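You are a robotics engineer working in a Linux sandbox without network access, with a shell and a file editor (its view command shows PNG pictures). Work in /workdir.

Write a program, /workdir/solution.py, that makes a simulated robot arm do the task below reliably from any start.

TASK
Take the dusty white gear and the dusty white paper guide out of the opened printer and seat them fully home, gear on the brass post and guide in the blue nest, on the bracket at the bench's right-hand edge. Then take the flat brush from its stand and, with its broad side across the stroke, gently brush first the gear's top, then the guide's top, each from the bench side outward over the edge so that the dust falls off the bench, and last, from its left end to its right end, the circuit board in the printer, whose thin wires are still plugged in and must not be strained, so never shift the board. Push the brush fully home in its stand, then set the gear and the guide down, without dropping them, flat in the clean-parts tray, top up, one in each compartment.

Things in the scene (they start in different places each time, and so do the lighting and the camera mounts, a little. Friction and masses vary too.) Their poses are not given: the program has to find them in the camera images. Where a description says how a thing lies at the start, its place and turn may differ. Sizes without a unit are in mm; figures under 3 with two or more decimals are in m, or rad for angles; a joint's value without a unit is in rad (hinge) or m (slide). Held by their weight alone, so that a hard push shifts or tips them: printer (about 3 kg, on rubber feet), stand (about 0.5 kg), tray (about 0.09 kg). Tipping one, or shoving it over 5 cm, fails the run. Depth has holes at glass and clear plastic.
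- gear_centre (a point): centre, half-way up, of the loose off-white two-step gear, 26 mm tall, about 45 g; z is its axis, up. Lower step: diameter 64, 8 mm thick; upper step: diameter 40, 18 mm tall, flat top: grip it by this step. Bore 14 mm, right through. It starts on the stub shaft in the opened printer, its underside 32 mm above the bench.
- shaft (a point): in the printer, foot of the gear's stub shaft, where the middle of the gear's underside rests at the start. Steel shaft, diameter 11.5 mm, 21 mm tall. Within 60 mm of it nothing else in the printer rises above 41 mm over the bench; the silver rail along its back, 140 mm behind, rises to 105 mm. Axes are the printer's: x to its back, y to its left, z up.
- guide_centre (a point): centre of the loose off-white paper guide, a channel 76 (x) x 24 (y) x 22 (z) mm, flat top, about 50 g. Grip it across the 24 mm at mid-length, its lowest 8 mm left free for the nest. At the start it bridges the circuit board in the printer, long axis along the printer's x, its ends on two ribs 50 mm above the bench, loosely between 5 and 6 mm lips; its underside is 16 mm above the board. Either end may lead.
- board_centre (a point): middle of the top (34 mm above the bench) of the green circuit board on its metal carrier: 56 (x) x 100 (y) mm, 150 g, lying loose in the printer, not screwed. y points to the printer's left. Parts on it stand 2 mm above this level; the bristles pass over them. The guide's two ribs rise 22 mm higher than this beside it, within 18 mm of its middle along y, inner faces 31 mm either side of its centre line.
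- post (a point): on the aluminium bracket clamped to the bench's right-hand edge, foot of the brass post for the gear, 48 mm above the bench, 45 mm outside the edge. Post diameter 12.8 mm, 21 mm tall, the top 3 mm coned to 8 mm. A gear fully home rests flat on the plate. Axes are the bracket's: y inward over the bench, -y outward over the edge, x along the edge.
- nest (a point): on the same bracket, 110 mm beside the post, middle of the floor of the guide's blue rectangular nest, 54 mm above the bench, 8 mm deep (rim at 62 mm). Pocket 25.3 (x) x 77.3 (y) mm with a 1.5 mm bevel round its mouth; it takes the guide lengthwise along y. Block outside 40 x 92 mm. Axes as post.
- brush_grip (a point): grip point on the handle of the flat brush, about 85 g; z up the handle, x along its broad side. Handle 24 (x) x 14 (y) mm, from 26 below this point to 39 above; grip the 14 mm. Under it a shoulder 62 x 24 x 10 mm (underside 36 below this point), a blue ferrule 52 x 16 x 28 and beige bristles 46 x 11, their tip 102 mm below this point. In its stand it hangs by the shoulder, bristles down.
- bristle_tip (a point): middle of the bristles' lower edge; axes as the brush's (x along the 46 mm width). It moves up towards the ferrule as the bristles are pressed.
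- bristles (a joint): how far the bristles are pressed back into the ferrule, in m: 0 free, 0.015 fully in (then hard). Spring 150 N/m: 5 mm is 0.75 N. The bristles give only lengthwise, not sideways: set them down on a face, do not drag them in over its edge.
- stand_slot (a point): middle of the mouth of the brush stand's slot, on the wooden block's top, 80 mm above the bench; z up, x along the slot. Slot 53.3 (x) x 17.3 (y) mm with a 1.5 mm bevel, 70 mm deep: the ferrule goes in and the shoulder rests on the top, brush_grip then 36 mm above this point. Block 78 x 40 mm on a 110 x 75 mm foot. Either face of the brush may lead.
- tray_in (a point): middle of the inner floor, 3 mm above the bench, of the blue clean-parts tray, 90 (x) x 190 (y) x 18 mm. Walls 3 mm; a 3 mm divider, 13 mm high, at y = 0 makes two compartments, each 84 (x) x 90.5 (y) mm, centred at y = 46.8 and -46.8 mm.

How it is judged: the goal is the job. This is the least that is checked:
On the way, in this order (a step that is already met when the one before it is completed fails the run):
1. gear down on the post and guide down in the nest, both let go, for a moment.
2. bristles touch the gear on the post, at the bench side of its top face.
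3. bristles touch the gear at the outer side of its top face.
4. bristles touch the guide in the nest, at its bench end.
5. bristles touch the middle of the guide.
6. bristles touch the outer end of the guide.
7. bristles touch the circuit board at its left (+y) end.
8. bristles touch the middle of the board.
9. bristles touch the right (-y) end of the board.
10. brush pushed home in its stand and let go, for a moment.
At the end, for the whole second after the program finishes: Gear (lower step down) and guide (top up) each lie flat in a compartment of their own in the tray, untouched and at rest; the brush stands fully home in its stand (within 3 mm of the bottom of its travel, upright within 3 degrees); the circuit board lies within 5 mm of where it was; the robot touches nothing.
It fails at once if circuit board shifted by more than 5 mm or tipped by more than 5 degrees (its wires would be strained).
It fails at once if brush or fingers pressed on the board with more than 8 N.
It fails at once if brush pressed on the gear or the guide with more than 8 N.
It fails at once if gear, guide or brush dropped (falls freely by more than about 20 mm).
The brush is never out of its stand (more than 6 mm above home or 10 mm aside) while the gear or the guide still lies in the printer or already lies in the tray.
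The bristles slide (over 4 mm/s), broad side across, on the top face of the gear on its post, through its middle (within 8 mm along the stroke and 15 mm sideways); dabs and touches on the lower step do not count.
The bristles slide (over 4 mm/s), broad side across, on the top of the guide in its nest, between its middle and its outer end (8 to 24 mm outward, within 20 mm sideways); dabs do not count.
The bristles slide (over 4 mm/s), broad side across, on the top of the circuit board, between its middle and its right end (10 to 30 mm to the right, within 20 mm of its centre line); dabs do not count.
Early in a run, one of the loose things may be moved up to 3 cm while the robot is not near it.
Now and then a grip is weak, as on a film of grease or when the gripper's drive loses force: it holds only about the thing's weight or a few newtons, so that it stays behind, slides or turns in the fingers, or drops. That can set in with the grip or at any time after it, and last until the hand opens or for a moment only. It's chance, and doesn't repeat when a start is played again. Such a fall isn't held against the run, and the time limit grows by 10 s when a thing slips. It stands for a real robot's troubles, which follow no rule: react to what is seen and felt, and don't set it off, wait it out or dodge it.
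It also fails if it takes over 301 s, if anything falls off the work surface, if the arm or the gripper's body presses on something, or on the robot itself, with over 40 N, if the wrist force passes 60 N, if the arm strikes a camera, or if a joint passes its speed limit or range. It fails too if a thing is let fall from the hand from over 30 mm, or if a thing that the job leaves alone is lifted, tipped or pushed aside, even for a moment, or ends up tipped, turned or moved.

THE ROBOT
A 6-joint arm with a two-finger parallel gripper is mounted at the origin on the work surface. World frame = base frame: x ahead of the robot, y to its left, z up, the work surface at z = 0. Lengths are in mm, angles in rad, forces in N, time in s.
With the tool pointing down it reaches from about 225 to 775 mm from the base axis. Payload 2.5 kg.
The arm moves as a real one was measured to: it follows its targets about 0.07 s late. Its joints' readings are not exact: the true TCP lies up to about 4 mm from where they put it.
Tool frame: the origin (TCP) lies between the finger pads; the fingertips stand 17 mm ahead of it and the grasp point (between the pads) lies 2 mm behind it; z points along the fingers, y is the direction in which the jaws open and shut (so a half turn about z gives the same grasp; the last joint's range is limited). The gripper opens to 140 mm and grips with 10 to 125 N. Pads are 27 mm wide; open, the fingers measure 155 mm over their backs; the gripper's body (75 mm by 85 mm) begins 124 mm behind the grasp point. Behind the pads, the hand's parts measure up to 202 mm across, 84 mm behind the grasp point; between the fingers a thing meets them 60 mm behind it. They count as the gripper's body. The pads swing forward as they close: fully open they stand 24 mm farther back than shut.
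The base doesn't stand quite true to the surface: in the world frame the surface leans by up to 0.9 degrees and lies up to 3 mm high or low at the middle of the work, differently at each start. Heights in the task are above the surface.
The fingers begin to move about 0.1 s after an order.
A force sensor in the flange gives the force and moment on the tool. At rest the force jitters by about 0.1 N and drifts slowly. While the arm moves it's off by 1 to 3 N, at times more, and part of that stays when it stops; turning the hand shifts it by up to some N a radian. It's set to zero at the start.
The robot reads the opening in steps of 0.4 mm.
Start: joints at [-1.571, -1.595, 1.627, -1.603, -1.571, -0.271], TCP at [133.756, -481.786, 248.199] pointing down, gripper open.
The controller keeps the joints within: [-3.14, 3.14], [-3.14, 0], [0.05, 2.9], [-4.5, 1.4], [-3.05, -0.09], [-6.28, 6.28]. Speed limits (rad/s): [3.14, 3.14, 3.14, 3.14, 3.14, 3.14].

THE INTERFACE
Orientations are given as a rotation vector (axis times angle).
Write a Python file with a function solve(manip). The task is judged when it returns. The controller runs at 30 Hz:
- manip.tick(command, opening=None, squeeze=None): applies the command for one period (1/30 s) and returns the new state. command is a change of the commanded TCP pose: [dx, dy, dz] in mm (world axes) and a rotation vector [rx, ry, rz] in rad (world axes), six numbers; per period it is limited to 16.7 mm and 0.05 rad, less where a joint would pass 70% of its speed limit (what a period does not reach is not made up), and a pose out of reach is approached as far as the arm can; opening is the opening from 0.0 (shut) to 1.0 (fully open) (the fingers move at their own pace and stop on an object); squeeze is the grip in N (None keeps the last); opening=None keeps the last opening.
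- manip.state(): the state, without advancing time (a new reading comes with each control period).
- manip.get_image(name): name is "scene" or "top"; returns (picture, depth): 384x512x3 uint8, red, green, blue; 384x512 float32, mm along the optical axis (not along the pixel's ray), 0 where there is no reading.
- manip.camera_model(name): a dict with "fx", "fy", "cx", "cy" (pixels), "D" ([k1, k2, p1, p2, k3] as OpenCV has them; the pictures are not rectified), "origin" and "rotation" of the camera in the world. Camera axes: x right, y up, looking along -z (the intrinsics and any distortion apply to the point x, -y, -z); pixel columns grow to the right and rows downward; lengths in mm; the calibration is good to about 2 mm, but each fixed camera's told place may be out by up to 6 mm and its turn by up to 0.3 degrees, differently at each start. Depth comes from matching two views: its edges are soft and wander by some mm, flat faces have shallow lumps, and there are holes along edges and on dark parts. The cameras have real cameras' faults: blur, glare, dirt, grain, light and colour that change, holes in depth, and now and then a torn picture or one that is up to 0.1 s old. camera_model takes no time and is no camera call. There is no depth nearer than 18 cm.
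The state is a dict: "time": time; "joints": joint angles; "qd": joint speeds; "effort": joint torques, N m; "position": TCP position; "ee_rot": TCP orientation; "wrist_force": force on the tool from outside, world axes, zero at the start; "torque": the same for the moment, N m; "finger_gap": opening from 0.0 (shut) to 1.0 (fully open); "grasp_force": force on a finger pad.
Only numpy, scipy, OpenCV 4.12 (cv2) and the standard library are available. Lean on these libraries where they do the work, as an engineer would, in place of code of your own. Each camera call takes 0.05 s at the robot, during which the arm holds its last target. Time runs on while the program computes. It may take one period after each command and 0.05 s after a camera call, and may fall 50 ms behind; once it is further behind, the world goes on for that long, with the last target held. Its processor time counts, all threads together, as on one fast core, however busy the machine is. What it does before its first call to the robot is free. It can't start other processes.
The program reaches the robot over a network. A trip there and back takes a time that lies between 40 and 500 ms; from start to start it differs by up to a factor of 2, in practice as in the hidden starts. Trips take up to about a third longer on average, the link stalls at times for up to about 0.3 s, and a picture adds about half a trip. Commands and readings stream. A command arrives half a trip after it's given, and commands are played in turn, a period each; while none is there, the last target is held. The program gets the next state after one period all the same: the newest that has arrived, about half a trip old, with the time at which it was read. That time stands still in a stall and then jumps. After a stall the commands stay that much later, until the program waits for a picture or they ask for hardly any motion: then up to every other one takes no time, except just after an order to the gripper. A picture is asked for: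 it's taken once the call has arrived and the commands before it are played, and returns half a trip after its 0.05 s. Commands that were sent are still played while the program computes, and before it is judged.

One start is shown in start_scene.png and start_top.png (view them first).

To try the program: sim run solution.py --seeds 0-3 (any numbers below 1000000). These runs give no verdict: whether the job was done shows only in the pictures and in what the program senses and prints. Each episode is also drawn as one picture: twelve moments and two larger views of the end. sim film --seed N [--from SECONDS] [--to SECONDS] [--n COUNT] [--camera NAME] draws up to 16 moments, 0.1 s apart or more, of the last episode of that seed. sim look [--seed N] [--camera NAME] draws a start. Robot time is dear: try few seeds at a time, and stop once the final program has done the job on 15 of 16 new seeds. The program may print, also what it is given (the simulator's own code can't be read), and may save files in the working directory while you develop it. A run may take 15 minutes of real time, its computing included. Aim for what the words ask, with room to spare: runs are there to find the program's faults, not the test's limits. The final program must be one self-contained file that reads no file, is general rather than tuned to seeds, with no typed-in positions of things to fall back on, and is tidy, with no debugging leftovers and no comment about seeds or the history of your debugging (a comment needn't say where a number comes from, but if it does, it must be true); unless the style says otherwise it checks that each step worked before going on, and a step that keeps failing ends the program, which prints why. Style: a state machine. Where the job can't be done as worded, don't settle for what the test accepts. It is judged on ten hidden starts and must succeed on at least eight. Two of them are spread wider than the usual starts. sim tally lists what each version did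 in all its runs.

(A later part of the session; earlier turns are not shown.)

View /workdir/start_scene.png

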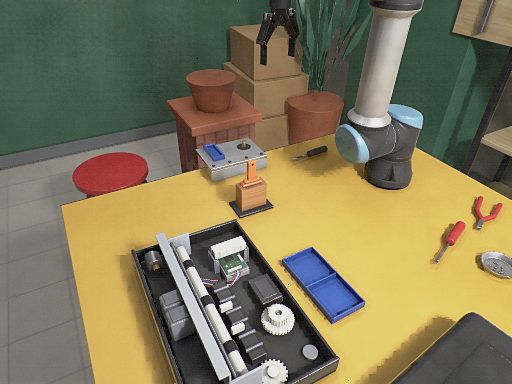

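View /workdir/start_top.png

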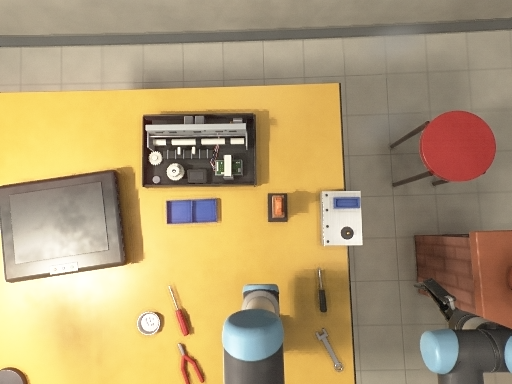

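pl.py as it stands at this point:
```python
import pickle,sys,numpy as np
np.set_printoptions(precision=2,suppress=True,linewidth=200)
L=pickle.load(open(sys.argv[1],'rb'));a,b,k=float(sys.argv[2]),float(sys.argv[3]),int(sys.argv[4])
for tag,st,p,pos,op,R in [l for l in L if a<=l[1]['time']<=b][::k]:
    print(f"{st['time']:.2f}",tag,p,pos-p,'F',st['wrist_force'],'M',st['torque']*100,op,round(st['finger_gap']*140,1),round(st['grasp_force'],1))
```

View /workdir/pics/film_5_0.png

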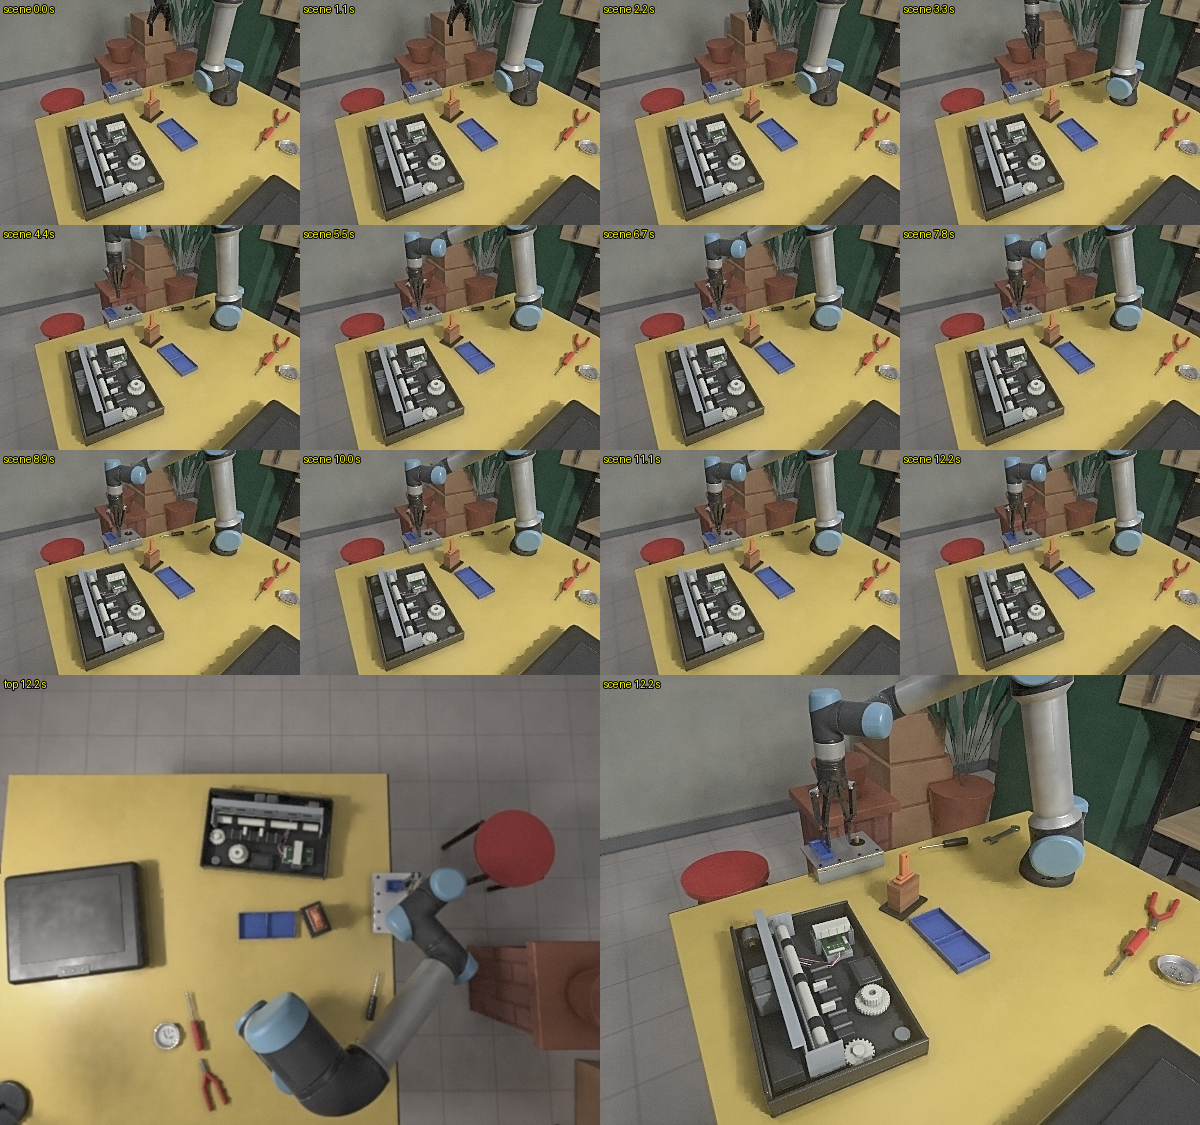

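```bash
cd /workdir; cat > p_head.py <<'E'
"""Cleans a printer's gear, paper guide and circuit board with a brush.

The top camera finds things to within a few millimetres. The tight fits are then felt out
with the fingers, and everything felt also corrects the map from the camera to the arm.
Lengths are in mm, angles in rad, forces in N. Heights are above the bench.
"""
from collections import Counter, deque

import cv2
import numpy as np
from scipy import ndimage
from scipy.optimize import least_squares
from scipy.spatial.transform import Rotation

cv2.setNumThreads(1)

# The things.
GEAR_HEIGHT, GEAR_HUB, GEAR_STEP = 26, 40, 8
GUIDE_LENGTH, GUIDE_WIDTH, GUIDE_HEIGHT = 76, 24, 22
SHAFT_FOOT, RIB_TOP, BOARD_TOP = 32, 50, 34
PLATE, POST_WIDTH, POST_HEIGHT = 48, 12.8, 21
NEST_FLOOR, NEST_RIM, NEST_LENGTH, NEST_WIDTH = 54, 62, 92, 40
STAND_TOP, HANDLE_WIDTH = 80, 14
BRUSH_LENGTH, BRUSH_TOP = 141, 155
TRAY_FLOOR, TRAY_WALL, COMPARTMENT = 3, 18, 46.8

# The robot.
PERIOD = 1 / 30
FULL_OPENING = 140
FINGERTIP = 17          # ahead of the TCP, fingers shut
SENSOR_TO_TIP = 0.325   # m, lever from the force sensor to the fingertips

# The search.
GRID = 2.0
WORK_CENTRE, WORK_HALF = (450.0, -40.0), 460


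class Failure(Exception):
    """A step did not work."""


class Dropped(Failure):
    """The held thing is no longer between the fingers."""


E
cat > p_arm.py <<'E'
# --------------------------------------------------------------------------- motion

class Registration:
    """Map from the camera's bench frame to the arm's, learnt from what the fingers touch.

    A shift, turn and scale in the plane and a sloping height offset, each held near zero
    by a prior of about the stated calibration errors."""

    def __init__(self):
        self.planar = [np.r_[row, 0] for row in np.diag(1 / np.array([8, 8, 0.004, 0.004]))]
        self.vertical = [np.r_[row, 0] for row in np.diag(1 / np.array([6, 0.004, 0.004]))]

    @staticmethod
    def _terms(xy):
        x, y = np.asarray(xy[:2]) - WORK_CENTRE
        return np.array([[1, 0, -y, x], [0, 1, x, y]]), np.array([1, x, y])

    @staticmethod
    def _solve(rows):
        rows = np.array(rows)
        return np.linalg.lstsq(rows[:, :-1], rows[:, -1], rcond=None)[0]

    def add_place(self, seen, felt, direction, error):
        self.planar.append(np.r_[direction @ self._terms(seen)[0], direction @ (felt[:2] - seen[:2])] / error)

    def add_height(self, seen, height, felt):
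        self.vertical.append(np.r_[self._terms(seen)[1], felt - height] / 0.4)

    def to_arm(self, seen, height):
        planar, vertical = self._terms(seen)
        return np.r_[seen[:2] + planar @ self._solve(self.planar), height + vertical @ self._solve(self.vertical)]


def pad_retreat(opening):
    """How far the fingertips stand back from where they are when shut."""
    return 100 - np.sqrt(100 ** 2 - max(opening / 2 - 5, 0) ** 2)


def upright(yaw):
    return Rotation.from_euler("z", yaw) * Rotation.from_euler("x", np.pi)


def up(z):
    return np.array([0.0, 0.0, z])


class Arm:
    """The arm in a frame levelled with the bench. Positions are those of the shut fingertips.

    The arm is a stiff spring between its target and its position, so contact moves bound
    their force, whatever the link's delay, by bounding how far the target may lead."""

    def __init__(self, manip, tilt):
        self.manip, self.tilt = manip, Rotation.from_matrix(tilt)
        self.recent = deque(maxlen=6)
        self.zero = np.zeros(6)
        self.held_width = None
        self._read(manip.state())
        self.target, self.attitude = self.position, self.rotation
        self.opening, self.squeeze = self.gap, 10

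    def _read(self, state):
        level = self.tilt.inv()
        self.time = state["time"]
        self.rotation = level * Rotation.from_rotvec(state["ee_rot"])
        self.position = level.apply(state["position"]) + self.rotation.apply(up(FINGERTIP))
        self.gap, self.pad_force = state["finger_gap"] * FULL_OPENING, state["grasp_force"]
        self.recent.append(level.apply([state["wrist_force"], state["torque"]]).ravel())
        wrench = self.recent[-1] - self.zero
        self.force = wrench[:3]
        # The moment gives the sideways force on the fingers with far less noise and drift.
        self.side_force = np.array([-wrench[4], wrench[3]]) / SENSOR_TO_TIP

    @property
    def yaw(self):
        x = self.attitude.apply([1, 0, 0])
        return np.arctan2(x[1], x[0])

    @property
    def jaw(self):
        return self.attitude.apply([0, 1, 0])[:2]

    def tick(self, target=None, attitude=None):
        target = self.target if target is None else np.array(target, float)
        attitude = self.attitude if attitude is None else attitude
        shift = target - self.target - attitude.apply(up(FINGERTIP)) + self.attitude.apply(up(FINGERTIP))
        turn = (attitude * self.attitude.inv()).as_rotvec()
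        self.target, self.attitude = target, attitude
        self._read(self.manip.tick(self.tilt.apply([shift, turn]).ravel(), self.opening / FULL_OPENING, self.squeeze))
        if self.held_width is not None and self.gap < self.held_width - 5:
            self.held_width = None
            raise Dropped("it slipped out of the fingers")

    def wait(self, seconds):
        end = self.time + seconds
        while self.time < end:
            self.tick()

    def settle(self):
        """Waits until the arm has reached its target."""
        end = self.time + 1.5
        while np.linalg.norm(self.position - self.target) > 0.25 and self.time < end:
            self.tick()

    def tare(self):
        self.settle()
        self.wait(0.25)
        self.zero = np.mean(self.recent, axis=0)
        self.tick()

    def set_opening(self, opening, wait=True):
        self.held_width, self.opening, self.squeeze = None, opening, 10
        end = self.time + 1.5
        while wait and abs(self.gap - opening) > 1.5 and self.time < end:
            self.tick()

    def move(self, goal, attitude=None, speed=300):
        """A smooth straight move through free space; stops at an unexpected load."""
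        start, first = self.target, self.attitude
        path = np.asarray(goal, float) - start
        turn = np.zeros(3) if attitude is None else (attitude * first.inv()).as_rotvec()
        length, angle = np.linalg.norm(path), np.linalg.norm(turn)
        seconds = max(np.pi / 2 * length / speed, np.pi / 2 * angle / 1.35, np.sqrt(length / 200), PERIOD)
        before = self.recent[-1][:3]
        for phase in np.linspace(0, np.pi, int(np.ceil(seconds / PERIOD)) + 1)[1:]:
            share = (1 - np.cos(phase)) / 2
            self.tick(start + share * path, Rotation.from_rotvec(share * turn) * first)
            load = self.recent[-1][:3] - before
            if np.linalg.norm(load) > 15 and load @ path < 0 and np.linalg.norm(self.force) > 15:
                self.yield_to_contact()
                raise Failure("the hand ran into something")

    def yield_to_contact(self):
        """Takes the target back to where the arm is."""
        rest = self.position
        while np.linalg.norm(rest - self.target) > 1e-6:
            step = rest - self.target
            self.tick(self.target + step * min(1, 12 / np.linalg.norm(step)))

    def creep(self, direction, distance, stop, speed=10, lead=1.3):
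        """Moves until stop() holds and returns that position; None if the way stayed free."""
        start = self.target
        while (self.position - start) @ direction < distance - 0.3:
            done = (self.target - start) @ direction
            ahead = (self.target - self.position) @ direction
            self.tick(self.target + direction * np.clip(min(lead - ahead, distance - done), 0, speed * PERIOD))
            if stop():
                contact = self.position
                self.tick(self.target + direction * ((contact - self.target) @ direction))
                return contact
            if done >= distance - 1e-6:
                self.settle()
                return self.position if stop() else None
        return None

    def lower_fingers(self, z):
        """Lowers the open fingers around a thing."""
        if self.creep(up(-1), self.target[2] - z, lambda: self.pad_force > 1, speed=22, lead=3.2) is not None:
            raise Failure("a finger landed on something")

    def touch(self, distance):
        """Height at which the shut fingers meet a surface below them."""
        self.settle()
        contact = self.creep(up(-1), distance, lambda: self.pad_force > 0.5)
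        if contact is None:
            raise Failure("no surface where one was expected")
        return contact[2]

    def press(self, floor, lead=1.0):
        """Presses down, giving way sideways, until it goes no further. Returns that height."""
        mark, since = self.position[2], self.time
        while self.position[2] > floor and self.time - since < 0.6:
            sideways = self.target[:2] + 0.25 * (self.position[:2] - self.target[:2])
            self.tick([*sideways, max(self.target[2] - 0.5, self.position[2] - lead)])
            if self.position[2] < mark - 0.2:
                mark, since = self.position[2], self.time
        reached = self.position[2]
        self.tick([*self.position[:2], reached - 0.1])
        return reached

    def pinch(self, width, squeeze):
        """Closes slowly on a thing while centring the hand on it. Returns the middle of the grip."""
        self.tare()
        jaw, calm, end = np.r_[self.jaw, 0], self.time, self.time + 6
        self.squeeze = squeeze
        while self.time - calm < 0.25:
            if self.time > end:
                raise Failure("the grip did not settle")
            self.opening = max(self.opening - 14 * PERIOD, 0)
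            push, goal = self.side_force @ jaw[:2], self.target
            if abs(push) > 0.6:
                slack = max(self.gap - width - 1.0, 0) / 2
                error = (self.position - self.target) @ jaw + np.sign(push) * slack
                if error * push > 0:
                    goal = self.target + jaw * np.clip(0.5 * error, -1.5, 1.5)
            self.tick(goal)
            if self.gap < width - 4:
                raise Failure("nothing of the right width between the fingers")
            if self.opening > self.gap - 4 or self.gap > width + 2.5 or abs(push) > 2:
                calm = self.time
        return self.position

    def hold(self, squeeze):
        """Grips the pinched thing firmly and from now on watches for its loss."""
        self.opening, self.squeeze = 0, squeeze
        self.wait(0.4)
        self.held_width = self.gap


E
cat > p_job.py <<'E'
# --------------------------------------------------------------------------- the job

class Job:
    def __init__(self, manip):
        self.top = Camera(manip, "top")
        self.arm = Arm(manip, self.top.level())
        self.map = Registration()
        self.tall = None

    def log(self, *a):
        print(f"[{self.arm.time:.1f}]", *[np.round(x, 2) if not isinstance(x, str) else x for x in a])

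    def travel(self, goal, yaw, hanging=0.0):
        arm = self.arm
        a, b, p = arm.target[:2], goal[:2], self.stand[:2]
        s = np.clip((p - a) @ (b - a) / max((b - a) @ (b - a), 1e-6), 0, 1)
        far = np.linalg.norm(b - a) > 130
        z = 120 if far else 90
        if self.brush_in and np.linalg.norm(a + s * (b - a) - p) < 120:
            z = BRUSH_TOP + 18
        z = max(z + hanging, goal[2])
        if arm.target[2] < z:
            arm.move([*a, z])
        arm.move([*b, z], upright(fold(yaw, np.clip(arm.yaw, -1, 1))))
        arm.move(goal)

    def look(self):
        self.arm.settle()
        return self.top.look()

    def run(self):
        arm, m = self.arm, self.map
        v = self.top.look()
        post, nest, _ = find_bracket(v)
        self.stand = find_stand(v)[0]
        self.brush_in = True
        self.log("seen", post, nest)
        arm.set_opening(0, False)
        spot = post + 50 * heading(nest[2] + np.pi / 2 * np.sign((nest[:2] - post) @ heading(nest[2] - np.pi / 2)))
        spot = post + 0.42 * (nest[:2] - post) + 20 * heading(nest[2])
        self.travel(m.to_arm(spot, PLATE + 14), nest[2])
        z = arm.touch(30); m.add_height(spot, PLATE, z); self.log("plate", z)
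        arm.move(arm.target + up(POST_HEIGHT + 6))
        for yaw in (nest[2], nest[2] - np.pi / 2):
            arm.set_opening(42, False)
            arm.move(m.to_arm(post, PLATE + POST_HEIGHT + 5), upright(fold(yaw, arm.yaw)))
            arm.lower_fingers(z + 8)
            f = arm.pinch(POST_WIDTH, 15); m.add_place(post, f, arm.jaw, 0.5); self.log("post", f, f[:2] - post, arm.gap)
            arm.set_opening(30)
            arm.move([*arm.target[:2], z + POST_HEIGHT + 5])
        P = m.to_arm(post, PLATE); self.log("P", P)
        N = m.to_arm(nest, NEST_FLOOR)
        for yaw, w in ((nest[2] - np.pi / 2, NEST_LENGTH), (nest[2], NEST_WIDTH)):
            arm.set_opening(w + 16, False)
            arm.move([*N[:2], z + 20], upright(fold(yaw, arm.yaw)))
            arm.lower_fingers(z + 5 - pad_retreat(w))
            f = arm.pinch(w, 15); N[:2] += arm.jaw * (arm.jaw @ (f - N)[:2]); self.log("nest", f, f[:2] - nest[:2], arm.gap)
            arm.set_opening(w + 12)
            arm.move([*arm.target[:2], z + 20])
        d = (N - P)[:2]; byaw = fold(np.arctan2(d[1], d[0])); self.log("N", N, np.linalg.norm(d), np.degrees(byaw))
        arm.set_opening(0, False)
        arm.move([*arm.target[:2], 130])
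        # gear
        v = self.look(); gear, sc = find_gear(v, SHAFT_FOOT); self.stand = find_stand(v)[0]
        self.travel(m.to_arm(gear, SHAFT_FOOT + GEAR_HEIGHT + 8), np.pi / 2)
        top = arm.touch(16); self.log("gear top", top, m.to_arm(gear, 58)); m.add_height(gear, 58, top)
        for yaw, opening in ((np.pi / 2, 62), (0, 62)):
            arm.move([*arm.target[:2], top + 4]); arm.set_opening(opening, False)
            pred = m.to_arm(gear, 62)
            arm.move(pred, upright(fold(yaw, arm.yaw))); arm.set_opening(opening)
            arm.lower_fingers(top - 16.5)
            f = arm.pinch(GEAR_HUB, 15); m.add_place(gear, f, arm.jaw, 1.0); self.log("gear", f, (f - pred)[:2], arm.gap)
            if yaw: arm.set_opening(56)
        arm.hold(40)
        hang = arm.position[2] - (top - GEAR_HEIGHT)
        arm.move(arm.target + up(26), speed=50)
        self.travel(P + up(POST_HEIGHT + 3 + hang), 0, hang); arm.tare()
        r = arm.press(P[2] + hang - 4, 1.3); self.log("gear seat", r - hang - P[2], arm.position[:2] - P[:2], arm.force)
        arm.set_opening(56); arm.move(P + up(GEAR_HEIGHT + 4)); arm.set_opening(0)
        gtop = arm.touch(8); self.log("gear top", gtop - P[2])
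        arm.move([*arm.target[:2], 130])
        # guide
        v = self.look(); guide, sc = find_guide(v, RIB_TOP); self.log("guide", guide, sc)
        arm.set_opening(40, False)
        G = m.to_arm(guide, RIB_TOP)
        self.travel(G + up(GUIDE_HEIGHT + 4), guide[2]); arm.lower_fingers(G[2] + 10)
        f = arm.pinch(GUIDE_WIDTH, 15); self.log("guide", (f - G), arm.gap); arm.hold(40)
        hang = 10
        arm.move(arm.target + up(12), speed=50)
        self.travel(N + up(8 + 3 + hang), byaw + np.pi / 2, hang); arm.tare()
        r = arm.press(N[2] + hang - 3, 1.3); self.log("guide seat", r - hang - N[2], arm.position[:2] - N[:2], arm.force)
        arm.set_opening(38); arm.move(N + up(GUIDE_HEIGHT + 5)); arm.set_opening(0)
        utop = arm.touch(9); self.log("guide top", utop - N[2])
        arm.move([*arm.target[:2], 130])
        # brush
        v = self.look(); self.stand = stand = find_stand(v)[0]; SNAP("board", self)
        self.travel(m.to_arm(stand, BRUSH_TOP + 6), stand[2])
        S = m.to_arm(stand, BRUSH_TOP)
        top = arm.touch(12); self.log("brush top", top - S[2]); m.add_height(stand, BRUSH_TOP, top)
        arm.move([*S[:2], top + 3]); arm.set_opening(32)
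        arm.lower_fingers(top - 58)
        f = arm.pinch(HANDLE_WIDTH, 15); self.log("brush", f - S, arm.gap); arm.hold(60)
        home, syaw = arm.position, arm.yaw
        hang = BRUSH_LENGTH - (top - home[2])
        arm.move(arm.target + up(75), speed=70); self.brush_in = False
        SNAP("lift", self)
        out, left = heading(byaw - np.pi / 2), heading(guide[2] + np.pi / 2)
        B = m.to_arm(guide, BOARD_TOP)
        for c, d, a, b, yaw in ((np.r_[P[:2], gtop], out, -14, 32, byaw), (np.r_[N[:2], utop], out, -31, 50, byaw), (B, -left, -42, 44, guide[2])):
            d = np.r_[d, 0]
            self.travel(c + a * d + up(hang + 25), yaw, hang); SNAP("hover", self); arm.tare()
            arm.creep(up(-1), 22, lambda: False, speed=15, lead=3); arm.settle(); arm.wait(.6)
            self.log("free", np.mean(arm.recent, 0)[:3] - arm.zero[:3], arm.position - arm.target)
            arm.creep(up(-1), 8, lambda: False, speed=15, lead=3); arm.settle(); arm.wait(.6)
            self.log("down", np.mean(arm.recent, 0)[:3] - arm.zero[:3], arm.position - arm.target)
            arm.move(c + b * d + up(hang - 5), speed=40); arm.settle()
        self.travel(home + up(72), syaw, hang); SNAP("hover", self); arm.tare()
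        arm.creep(up(-1), 41, lambda: arm.force[2] > 2, speed=25, lead=4)
        r = arm.press(home[2] - 4, 1.3); self.log("stow", arm.position - home, arm.force)
        arm.set_opening(32); arm.move([*arm.target[:2], top + 4]); arm.set_opening(0); self.brush_in = True
        self.log("brush top", arm.touch(8) - top)
        # tray
        for k, (c, w, hang, yaw) in enumerate(((P, GEAR_HUB, 10, np.pi / 2), (N, GUIDE_WIDTH, 10, byaw + np.pi / 2))):
            arm.set_opening(w + 14, False)
            self.travel(c + up(31), yaw)
            if k == 0:
                tray, sc = find_tray(self.look()); self.log("tray", tray, sc)
            arm.lower_fingers(c[2] + hang); f = arm.pinch(w, 15); self.log("regrip", f - c, arm.gap); arm.hold(40)
            arm.move(arm.target + up(26), speed=50)
            T = m.to_arm(tray[:2] + (1 - 2 * k) * COMPARTMENT * heading(fold(tray[2], np.pi / 2)), TRAY_FLOOR)
            self.travel(T + up(hang + 19), tray[2], hang); arm.tare()
            arm.creep(up(-1), 14, lambda: arm.force[2] > 2.5, speed=20, lead=3)
            r = arm.press(T[2] + hang - 5); self.log("tray", r - hang - T[2], arm.force)
            arm.set_opening(w + 10); arm.move(arm.target + up(30), speed=100)
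        self.travel(P + up(120), 0); SNAP("end", self)


def solve(manip):
    Job(manip).run()
E
cat > p_dev.py <<'E'

import pickle, os, traceback
np.set_printoptions(precision=2, suppress=True)
class Rec:
    def __init__(s, m): s.m = m; s.log = []; s.imgs = []; s.snaps = []; s.job = None
    def state(s): return s.m.state()
    def camera_model(s, n): return s.m.camera_model(n)
    def get_image(s, n):
        r = s.m.get_image(n); s.imgs.append((s.m.state()['time'], n, r)); return r
    def tick(s, c, o=None, q=None):
        st = s.m.tick(c, o, q); s.log.append((st, np.array(c), o, q)); return st
def SNAP(tag, job):
    job.arm.settle(); m = job.arm.manip
    m.snaps.append((tag, job.arm.position, job.arm.yaw, [m.m.get_image('scene') for _ in range(3)]))
_solve = solve
def solve(manip):
    r = Rec(manip); st0 = manip.state()
    name = 'run_%d' % int(abs(manip.camera_model('top')['origin'][0]) * 1000)
    print(name)
    try: _solve(r)
    except Exception: print(traceback.format_exc()[-900:])
    finally:
        pickle.dump(dict(st0=st0, log=r.log, imgs=r.imgs, snaps=r.snaps, top_model=manip.camera_model('top'), scene_model=manip.camera_model('scene')), open('/workdir/data/%s.pkl' % name, 'wb'))
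E
cat > pl.py <<'E'
import pickle,sys,numpy as np
from scipy.spatial.transform import Rotation as R
np.set_printoptions(precision=2,suppress=True,linewidth=200,sign=' ',floatmode='fixed')
d=pickle.load(open(f'data/run_{sys.argv[1]}.pkl','rb'));a,b,k=float(sys.argv[2]),float(sys.argv[3]),int(sys.argv[4])
p=d['st0']['position'].copy();i=0
for st,c,o,q in d['log']:
    p=p+c[:3]
    if a<=st['time']<=b:
        i+=1
        if i%k==0: print(f"{st['time']:.2f}",st['position'],st['position']-p,'F',st['wrist_force'].round(1),'M',st['torque']/.325,round(o*140,1),q,'g',round(st['finger_gap']*140,1),round(st['grasp_force'],2))
E
cat > mk.sh <<'E'
cat p_head.py p_vision.py p_arm.py p_job.py > solution.py; cat solution.py p_dev.py > dev.py
E
sh mk.sh; time sim run dev.py --seeds 0
```

```text
seed 0: ran (30.62 s, 1.01 s of it while the program computed)
  peaks (forces smoothed over 0.04 s; joint_speed as a share of its limit): {'wrist_N': 18.92, 'joint_speed': 0.43}
  printed:
    run_368985
    [0.7] seen [ 427.57 -343.28] [ 537.32 -346.03    1.56]
    [6.8] plate 49.38
    [12.1] post [ 422.35 -343.28   57.45] [-5.22  0.  ] 11.4
    [19.0] post [ 422.32 -345.84   57.54] [-5.25 -2.56] 11.4
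    [19.7] P [ 422.35 -345.84   49.38]
    Traceback (most recent call last):
      File "/workdir/dev.py", line 645, in solve
        try: _solve(r)
             ~~~~~~^^^
      File "/workdir/dev.py", line 625, in solve
        Job(manip).run()
        ~~~~~~~~~~~~~~^^
      File "/workdir/dev.py", line 543, in run
        f = arm.pinch(w, 15); N[:2] += arm.jaw * (arm.jaw @ (f - N)[:2]); self.log("nest", f, f[:2] - nest[:2], arm.gap)
      File "/workdir/dev.py", line 465, in pinch
        raise Failure("the grip did not settle")
    program.Failure: the grip did not settle
seed 0 drawn, picture: /workdir/pics/film_6_0.png
1 run

real	0m59.446s
user	0m0.055s
sys	0m0.011s
```

```bash
cd /workdir; python3 pl.py 368985 8 12.3 3; python3 pl.py 368985 22 28 3
```

```text
8.09 [ 427.66 -344.13   83.30] [ 0.02 -0.04  2.53] F [ 2.00  0.30  0.50] M [-0.09 -0.25  0.02] 42.0 10 g 42.1 0.0
8.19 [ 427.63 -344.10   81.52] [-0.01 -0.03  2.66] F [ 1.80 -0.30  0.40] M [-0.14 -0.17  0.01] 42.0 10 g 42.1 0.0
8.29 [ 427.64 -344.08   79.70] [ 0.01 -0.03  2.41] F [ 1.70 -0.70  0.40] M [-0.16 -0.14 -0.01] 42.0 10 g 42.1 0.0
8.38 [ 427.64 -344.04   78.11] [ 0.01 -0.00  2.64] F [ 1.10 -0.70  0.60] M [-0.13 -0.13  0.01] 42.0 10 g 42.1 0.0
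8.49 [ 427.64 -344.04   76.26] [ 0.01 -0.03  2.66] F [ 2.00 -0.50  0.30] M [-0.12 -0.20  0.00] 42.0 10 g 42.1 0.0
8.57 [ 427.63 -344.02   74.77] [ 0.00 -0.02  2.73] F [ 1.70 -0.60 -0.30] M [-0.11 -0.18  0.01] 42.0 10 g 42.1 0.0
8.69 [ 427.64 -343.99   72.76] [ 0.01 -0.00  2.15] F [ 1.40 -0.60  0.10] M [-0.10 -0.15 -0.01] 42.0 10 g 42.1 0.0
8.79 [ 427.64 -343.99   71.16] [ 0.01 -0.00  0.55] F [ 2.20 -0.50 -0.20] M [-0.11 -0.18  0.01] 42.0 10 g 42.1 0.0
8.89 [ 427.61 -343.97   70.59] [-0.02  0.02 -0.02] F [ 1.60 -0.20  0.10] M [-0.08 -0.18  0.02] 42.0 10 g 42.1 0.0
8.99 [ 427.64 -343.98   70.61] [ 0.01  0.00  0.00] F [ 1.60 -0.30  0.30] M [-0.11 -0.18  0.02] 42.0 10 g 42.1 0.0
9.08 [ 427.64 -343.98   70.61] [ 0.01  0.00 -0.00] F [ 1.30 -0.40  0.20] M [-0.14 -0.17  0.01] 42.0 10 g 42.1 0.0
9.19 [ 427.64 -344.00   70.62] [ 0.01 -0.01  0.01] F [ 1.40 -0.60  0.20] M [-0.13 -0.17  0.01] 41.5 15 g 42.1 0.0
9.29 [ 427.64 -343.99   70.61] [ 0.01 -0.00  0.00] F [ 1.70 -0.50  0.00] M [-0.12 -0.18  0.01] 40.1 15 g 42.1 0.0
9.39 [ 427.64 -343.99   70.63] [ 0.01 -0.00  0.02] F [ 1.40 -0.30  0.20] M [-0.10 -0.15 -0.01] 38.7 15 g 41.3 0.0
9.45 [ 427.63 -344.01   70.63] [ 0.00 -0.02  0.02] F [ 1.50 -0.50  0.00] M [-0.12 -0.17 -0.02] 37.3 15 g 40.5 0.0
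9.59 [ 427.63 -343.99   70.61] [ 0.00 -0.00 -0.00] F [ 1.50 -0.50  0.10] M [-0.11 -0.14 -0.02] 35.9 15 g 38.5 0.0
9.69 [ 427.64 -344.01   70.63] [ 0.01 -0.03  0.02] F [ 1.60 -0.30  0.20] M [-0.13 -0.15 -0.01] 34.5 15 g 37.7 0.0
9.79 [ 427.63 -343.98   70.61] [ 0.00  0.01 -0.00] F [ 1.40 -0.40  0.10] M [-0.12 -0.15 -0.00] 33.1 15 g 36.5 0.0
9.89 [ 427.64 -343.99   70.64] [ 0.01 -0.01  0.03] F [ 1.40 -0.70  0.20] M [-0.13 -0.16 -0.01] 31.7 15 g 35.0 0.0
9.99 [ 427.63 -343.99   70.61] [ 0.00 -0.01 -0.00] F [ 1.50 -0.50  0.30] M [-0.13 -0.15 -0.02] 30.3 15 g 33.8 0.0
10.09 [ 427.62 -344.01   70.61] [-0.01 -0.02  0.00] F [ 1.40 -0.60  0.30] M [-0.15 -0.16  0.01] 28.9 15 g 32.2 0.0
10.19 [ 427.63 -343.98   70.61] [ 0.00  0.01 -0.01] F [ 1.70 -0.40  0.40] M [-0.11 -0.17 -0.01] 27.5 15 g 30.7 0.0
10.29 [ 427.64 -343.99   70.62] [ 0.01 -0.01  0.01] F [ 1.50 -0.80  0.20] M [-0.13 -0.16 -0.00] 26.1 15 g 29.5 0.0
10.39 [ 427.63 -344.00   70.62] [ 0.01 -0.01  0.01] F [ 1.60 -0.50 -0.10] M [-0.14 -0.19 -0.01] 24.7 15 g 27.9 0.0
10.49 [ 427.63 -343.99   70.61] [-0.00 -0.01 -0.00] F [ 1.40 -0.70  0.10] M [-0.11 -0.15 -0.02] 23.3 15 g 26.7 0.0
10.58 [ 427.64 -343.99   70.63] [ 0.02  0.00  0.02] F [ 1.60 -0.60  0.20] M [-0.12 -0.18 -0.01] 21.9 15 g 25.2 0.0
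10.68 [ 427.63 -343.97   70.59] [ 0.01  0.02 -0.02] F [ 1.70 -0.40  0.20] M [-0.14 -0.19  0.03] 20.5 15 g 24.0 0.0
10.79 [ 427.43 -344.01   70.60] [ 1.30 -0.04 -0.02] F [-1.60 -0.30  2.10] M [ 0.46  2.64 -0.03] 19.1 15 g 22.4 1.29
10.89 [ 427.04 -344.03   70.59] [ 3.45 -0.08 -0.03] F [-5.10  1.10  5.30] M [ 1.54  6.80 -0.02] 17.7 15 g 21.2 3.26
10.99 [ 425.51 -343.99   70.60] [ 2.29 -0.04 -0.02] F [ 2.10 -0.30 -0.60] M [-0.12 -0.28  0.01] 16.3 15 g 19.6 0.0
11.08 [ 423.73 -343.97   70.65] [ 0.50 -0.02  0.03] F [ 1.40 -0.90 -1.00] M [-0.13 -0.01 -0.01] 14.9 15 g 18.5 0.0
11.19 [ 423.26 -343.98   70.64] [ 0.04 -0.03  0.03] F [ 1.30 -0.60 -0.70] M [-0.16 -0.13  0.00] 13.5 15 g 16.9 0.0
11.29 [ 423.22 -343.94   70.63] [-0.01  0.01  0.01] F [ 1.30 -0.80 -0.90] M [-0.14 -0.11 -0.00] 12.1 15 g 15.3 0.0
11.38 [ 423.14 -343.96   70.60] [-0.09 -0.01 -0.02] F [-0.80 -0.60  0.50] M [ 0.14  1.89  0.00] 10.7 15 g 14.1 0.95
11.49 [ 422.72 -343.99   70.58] [-0.23 -0.05 -0.04] F [-4.30  0.70  2.60] M [ 1.16  5.84 -0.02] 9.3 15 g 12.6 2.81
11.59 [ 422.64 -343.98   70.67] [-0.05 -0.04  0.05] F [-3.70  1.20  3.90] M [ 1.55  5.52 -0.02] 7.9 15 g 11.8 12.87
11.68 [ 422.54 -343.97   70.67] [-0.05 -0.03  0.06] F [-1.80  0.70  2.80] M [ 1.06  3.64 -0.01] 6.5 15 g 11.4 14.73
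11.79 [ 422.49 -343.96   70.68] [-0.03 -0.02  0.06] F [ 0.10  0.20  1.20] M [ 0.63  2.04 -0.04] 5.1 15 g 11.4 14.67
11.89 [ 422.46 -343.98   70.69] [-0.01 -0.03  0.07] F [ 1.00 -0.20  1.00] M [ 0.44  1.36 -0.04] 3.7 15 g 11.4 14.65
11.99 [ 422.45 -343.96   70.69] [ 0.01 -0.02  0.07] F [ 1.30  0.00  0.90] M [ 0.35  0.86 -0.02] 2.3 15 g 11.4 14.64
12.09 [ 422.42 -343.99   70.69] [-0.01 -0.05  0.07] F [ 1.60 -0.10  0.80] M [ 0.28  0.62 -0.02] 0.9 15 g 11.4 14.63
12.18 [ 422.41 -343.95   70.66] [-0.01 -0.01  0.05] F [ 1.50 -0.10  0.60] M [ 0.22  0.49 -0.02] 30.0 10 g 11.4 14.63
12.29 [ 422.42 -343.97   70.69] [-0.00 -0.03  0.08] F [ 1.50 -0.20  0.50] M [ 0.20  0.33 -0.02] 30.0 10 g 11.4 14.62
22.09 [ 532.19 -349.26   64.07] [ 0.01 -0.02  2.63] F [  5.00 -10.70   0.30] M [-1.19 -0.52  0.23] 108.0 10 g 108.1 0.0
22.15 [ 532.18 -349.25   63.35] [-0.00 -0.02  3.21] F [  5.00 -10.50  -0.40] M [-1.19 -0.54  0.25] 108.0 10 g 108.1 0.0
22.15 [ 532.18 -349.25   63.35] [-0.00 -0.02  3.21] F [  5.00 -10.50  -0.40] M [-1.19 -0.54  0.25] 108.0 10 g 108.1 0.0
22.39 [ 532.16 -349.20   60.85] [-0.03  0.02  1.44] F [  5.10 -10.30  -0.10] M [-1.14 -0.58  0.20] 108.0 10 g 108.1 0.0
22.49 [ 532.22 -349.27   60.50] [ 0.04 -0.06  1.83] F [  5.00 -10.40  -0.10] M [-1.16 -0.56  0.24] 108.0 10 g 108.1 0.0
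22.59 [ 532.21 -349.24   59.85] [ 0.03 -0.03  1.18] F [  4.90 -10.60   0.80] M [-1.20 -0.53  0.23] 108.0 10 g 108.1 0.0
22.69 [ 532.13 -349.18   58.70] [-0.05  0.03  0.02] F [  5.10 -10.90  -0.50] M [-1.19 -0.54  0.24] 108.0 10 g 108.1 0.0
22.79 [ 532.18 -349.20   58.66] [-0.00  0.01 -0.01] F [  5.40 -10.80  -0.60] M [-1.18 -0.60  0.22] 108.0 10 g 108.1 0.0
22.89 [ 532.17 -349.22   58.67] [-0.01 -0.00  0.00] F [  5.50 -10.50  -0.30] M [-1.16 -0.58  0.26] 108.0 10 g 108.1 0.0
22.99 [ 532.18 -349.21   58.67] [ 0.00  0.00  0.00] F [  5.40 -10.50  -0.50] M [-1.18 -0.57  0.23] 107.5 15 g 108.1 0.0
23.09 [ 532.17 -349.22   58.67] [-0.01 -0.01 -0.00] F [  5.50 -10.70  -0.50] M [-1.18 -0.57  0.24] 106.1 15 g 108.1 0.0
23.19 [ 532.18 -349.24   58.70] [-0.00 -0.02  0.02] F [  5.30 -10.80  -0.30] M [-1.17 -0.58  0.23] 104.7 15 g 107.3 0.0
23.28 [ 532.17 -349.21   58.66] [-0.01  0.00 -0.01] F [  5.30 -10.80  -0.40] M [-1.19 -0.56  0.24] 103.3 15 g 105.7 0.0
23.39 [ 532.18 -349.23   58.68] [ 0.00 -0.01  0.01] F [  5.20 -10.60  -0.70] M [-1.17 -0.56  0.24] 101.9 15 g 104.5 0.0
23.49 [ 532.17 -349.24   58.69] [-0.01 -0.02  0.01] F [  5.50 -10.50  -0.40] M [-1.17 -0.58  0.24] 100.5 15 g 103.0 0.0
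23.58 [ 532.19 -349.22   58.67] [ 0.01 -0.01 -0.00] F [  5.50 -10.60  -0.60] M [-1.18 -0.57  0.24] 99.1 15 g 101.8 0.0
23.69 [ 532.19 -349.21   58.68] [ 0.01  0.00  0.01] F [  5.20 -10.90  -0.40] M [-1.20 -0.55  0.24] 97.7 15 g 100.2 0.0
23.79 [ 532.18 -349.21   58.67] [-0.00  0.00  0.00] F [  5.10 -10.70  -0.40] M [-1.19 -0.56  0.23] 96.3 15 g 98.6 0.0
23.89 [ 532.18 -349.20   58.68] [ 0.00  0.01  0.01] F [  5.40 -10.70  -0.60] M [-1.19 -0.56  0.25] 94.9 15 g 97.5 0.0
23.99 [ 532.18 -349.24   58.69] [ 0.00 -0.03  0.02] F [  5.20 -10.80  -0.50] M [-1.18 -0.55  0.20] 93.5 15 g 96.3 0.0
24.06 [ 532.17 -349.21   58.67] [-0.01  0.00 -0.01] F [  5.30 -10.80  -0.60] M [-1.20 -0.56  0.24] 92.1 15 g 95.5 0.0
24.06 [ 532.17 -349.21   58.67] [-0.01  0.00 -0.01] F [  5.30 -10.80  -0.60] M [-1.20 -0.56  0.24] 90.7 15 g 95.5 0.0
24.06 [ 532.17 -349.21   58.67] [-0.01  0.00 -0.01] F [  5.30 -10.80  -0.60] M [-1.20 -0.56  0.24] 89.3 15 g 95.5 0.0
24.39 [ 532.31 -348.45   58.80] [ 0.12  0.17  0.12] F [ 4.00 -4.70  5.40] M [ 5.87  1.21  0.29] 87.9 15 g 92.7 3.12
24.49 [ 532.31 -348.27   58.81] [ 0.12  0.16  0.13] F [ 2.90 -1.10  8.30] M [ 9.89  1.96  0.31] 86.5 15 g 92.0 4.85
24.58 [ 532.35 -348.17   58.98] [ 0.16  0.05  0.30] F [ 2.20 -1.20  9.80] M [ 9.70  2.84 -0.03] 85.1 15 g 91.6 14.49
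24.69 [ 532.32 -348.08   59.00] [ 0.13  0.04  0.32] F [ 2.60 -4.20  7.80] M [ 6.92  2.04  0.07] 83.7 15 g 91.6 14.32
24.78 [ 532.32 -347.98   59.00] [ 0.13  0.00  0.31] F [ 2.90 -6.50  6.80] M [ 5.40  1.45  0.19] 82.3 15 g 91.6 14.52
24.89 [ 532.32 -347.90   58.99] [ 0.13  0.02  0.30] F [ 3.70 -8.10  6.10] M [ 4.22  1.05  0.33] 80.9 15 g 91.2 14.65
24.99 [ 532.32 -347.89   58.99] [ 0.13 -0.02  0.31] F [ 3.70 -8.90  5.70] M [ 3.55  0.77  0.30] 79.5 15 g 91.2 15.23
25.09 [ 532.33 -347.85   58.99] [ 0.13  0.00  0.30] F [ 4.20 -9.60  4.90] M [ 2.83  0.52  0.33] 78.1 15 g 91.2 15.19
25.19 [ 532.33 -347.85   58.99] [ 0.14 -0.02  0.30] F [ 4.50 -9.90  4.50] M [ 2.22  0.24  0.30] 76.7 15 g 91.2 15.35
25.29 [ 532.31 -347.81   58.97] [ 0.12 -0.01  0.28] F [  4.60 -10.50   4.60] M [ 1.91  0.14  0.33] 75.3 15 g 91.2 15.34
25.39 [ 532.33 -347.83   59.00] [ 0.14 -0.03  0.32] F [  4.60 -10.60   4.40] M [ 1.85  0.10  0.36] 73.9 15 g 91.2 15.34
25.49 [ 532.31 -347.81   58.97] [ 0.12 -0.02  0.28] F [  4.80 -10.60   4.20] M [ 1.62  0.05  0.36] 72.5 15 g 91.2 15.32
25.58 [ 532.32 -347.81   58.97] [ 0.13 -0.02  0.28] F [  4.80 -10.90   4.10] M [ 1.58  0.04  0.38] 71.1 15 g 91.2 15.32
25.69 [ 532.34 -347.79   59.00] [ 0.15 -0.01  0.31] F [  4.70 -10.90   4.50] M [ 1.53 -0.02  0.39] 69.7 15 g 91.2 15.32
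25.77 [ 532.34 -347.80   59.00] [ 0.14 -0.02  0.31] F [  4.80 -10.90   4.40] M [ 1.52  0.01  0.40] 68.3 15 g 91.2 15.32
25.78 [ 532.33 -347.80   58.99] [ 0.14 -0.02  0.30] F [  4.90 -10.90   4.40] M [ 1.54 -0.02  0.36] 66.9 15 g 91.2 15.32
25.99 [ 532.31 -347.80   58.98] [ 0.12 -0.02  0.30] F [  4.70 -11.30   4.10] M [ 1.38 -0.03  0.41] 65.5 15 g 91.2 15.31
26.08 [ 532.32 -347.78   58.98] [ 0.13 -0.01  0.29] F [  4.60 -11.10   4.20] M [ 1.38 -0.03  0.39] 64.1 15 g 91.2 15.31
26.19 [ 532.31 -347.80   58.98] [ 0.12 -0.02  0.30] F [  4.60 -11.10   4.10] M [ 1.40 -0.06  0.36] 62.7 15 g 91.2 15.31
26.29 [ 532.32 -347.79   58.98] [ 0.13 -0.01  0.29] F [  4.80 -11.20   4.00] M [ 1.40 -0.05  0.37] 61.3 15 g 91.2 15.31
26.38 [ 532.32 -347.78   58.97] [ 0.13 -0.02  0.28] F [  4.50 -11.30   4.10] M [ 1.38 -0.05  0.38] 59.9 15 g 91.2 15.31
26.49 [ 532.33 -347.79   58.99] [ 0.14 -0.03  0.30] F [  4.80 -11.20   4.30] M [ 1.37 -0.05  0.40] 58.5 15 g 91.2 15.31
26.59 [ 532.32 -347.80   58.99] [ 0.13 -0.03  0.30] F [  4.60 -11.50   4.30] M [ 1.37 -0.05  0.39] 57.1 15 g 91.2 15.31
26.69 [ 532.32 -347.79   58.99] [ 0.13 -0.02  0.30] F [  4.80 -11.00   4.10] M [ 1.12 -0.15  0.31] 55.7 15 g 91.2 15.55
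26.79 [ 532.33 -347.79   58.98] [ 0.14 -0.02  0.30] F [  4.70 -11.10   3.80] M [ 1.07 -0.15  0.33] 54.3 15 g 91.2 15.54
26.89 [ 532.34 -347.80   59.00] [ 0.14 -0.03  0.31] F [  4.80 -11.10   4.00] M [ 1.07 -0.14  0.31] 52.9 15 g 91.2 15.54
26.92 [ 532.31 -347.80   58.97] [ 0.12 -0.03  0.28] F [  4.80 -11.30   3.90] M [ 1.10 -0.15  0.32] 51.5 15 g 91.2 15.54
26.92 [ 532.31 -347.80   58.97] [ 0.12 -0.03  0.28] F [  4.80 -11.30   3.90] M [ 1.10 -0.15  0.32] 50.1 15 g 91.2 15.54
27.18 [ 532.33 -347.78   58.97] [ 0.13 -0.02  0.28] F [  4.80 -11.20   4.00] M [ 1.07 -0.14  0.31] 48.7 15 g 91.2 15.54
27.29 [ 532.32 -347.80   58.97] [ 0.13 -0.03  0.28] F [  4.80 -11.20   4.00] M [ 1.09 -0.17  0.30] 47.3 15 g 91.2 15.54
27.39 [ 532.33 -347.80   58.98] [ 0.14 -0.03  0.29] F [  4.70 -11.10   3.80] M [ 1.10 -0.17  0.32] 45.9 15 g 91.2 15.54
27.49 [ 532.35 -347.79   58.98] [ 0.15 -0.02  0.29] F [  5.00 -11.10   4.00] M [ 1.08 -0.16  0.31] 44.5 15 g 91.2 15.54
27.58 [ 532.33 -347.78   58.98] [ 0.14 -0.01  0.29] F [  4.90 -11.30   4.00] M [ 1.10 -0.17  0.29] 43.1 15 g 91.2 15.54
27.69 [ 532.33 -347.80   58.98] [ 0.14 -0.03  0.29] F [  4.90 -11.20   3.90] M [ 1.09 -0.16  0.32] 41.7 15 g 91.2 15.54
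27.79 [ 532.32 -347.80   58.96] [ 0.13 -0.03  0.28] F [  4.80 -11.20   3.90] M [ 1.10 -0.15  0.33] 40.3 15 g 91.2 15.54
27.89 [ 532.33 -347.81   59.00] [ 0.14 -0.05  0.31] F [  4.80 -11.30   4.00] M [ 1.12 -0.15  0.31] 38.9 15 g 91.2 15.54
27.99 [ 532.31 -347.81   58.98] [ 0.12 -0.04  0.29] F [  4.70 -11.20   3.90] M [ 1.09 -0.14  0.31] 37.5 15 g 91.2 15.54
```

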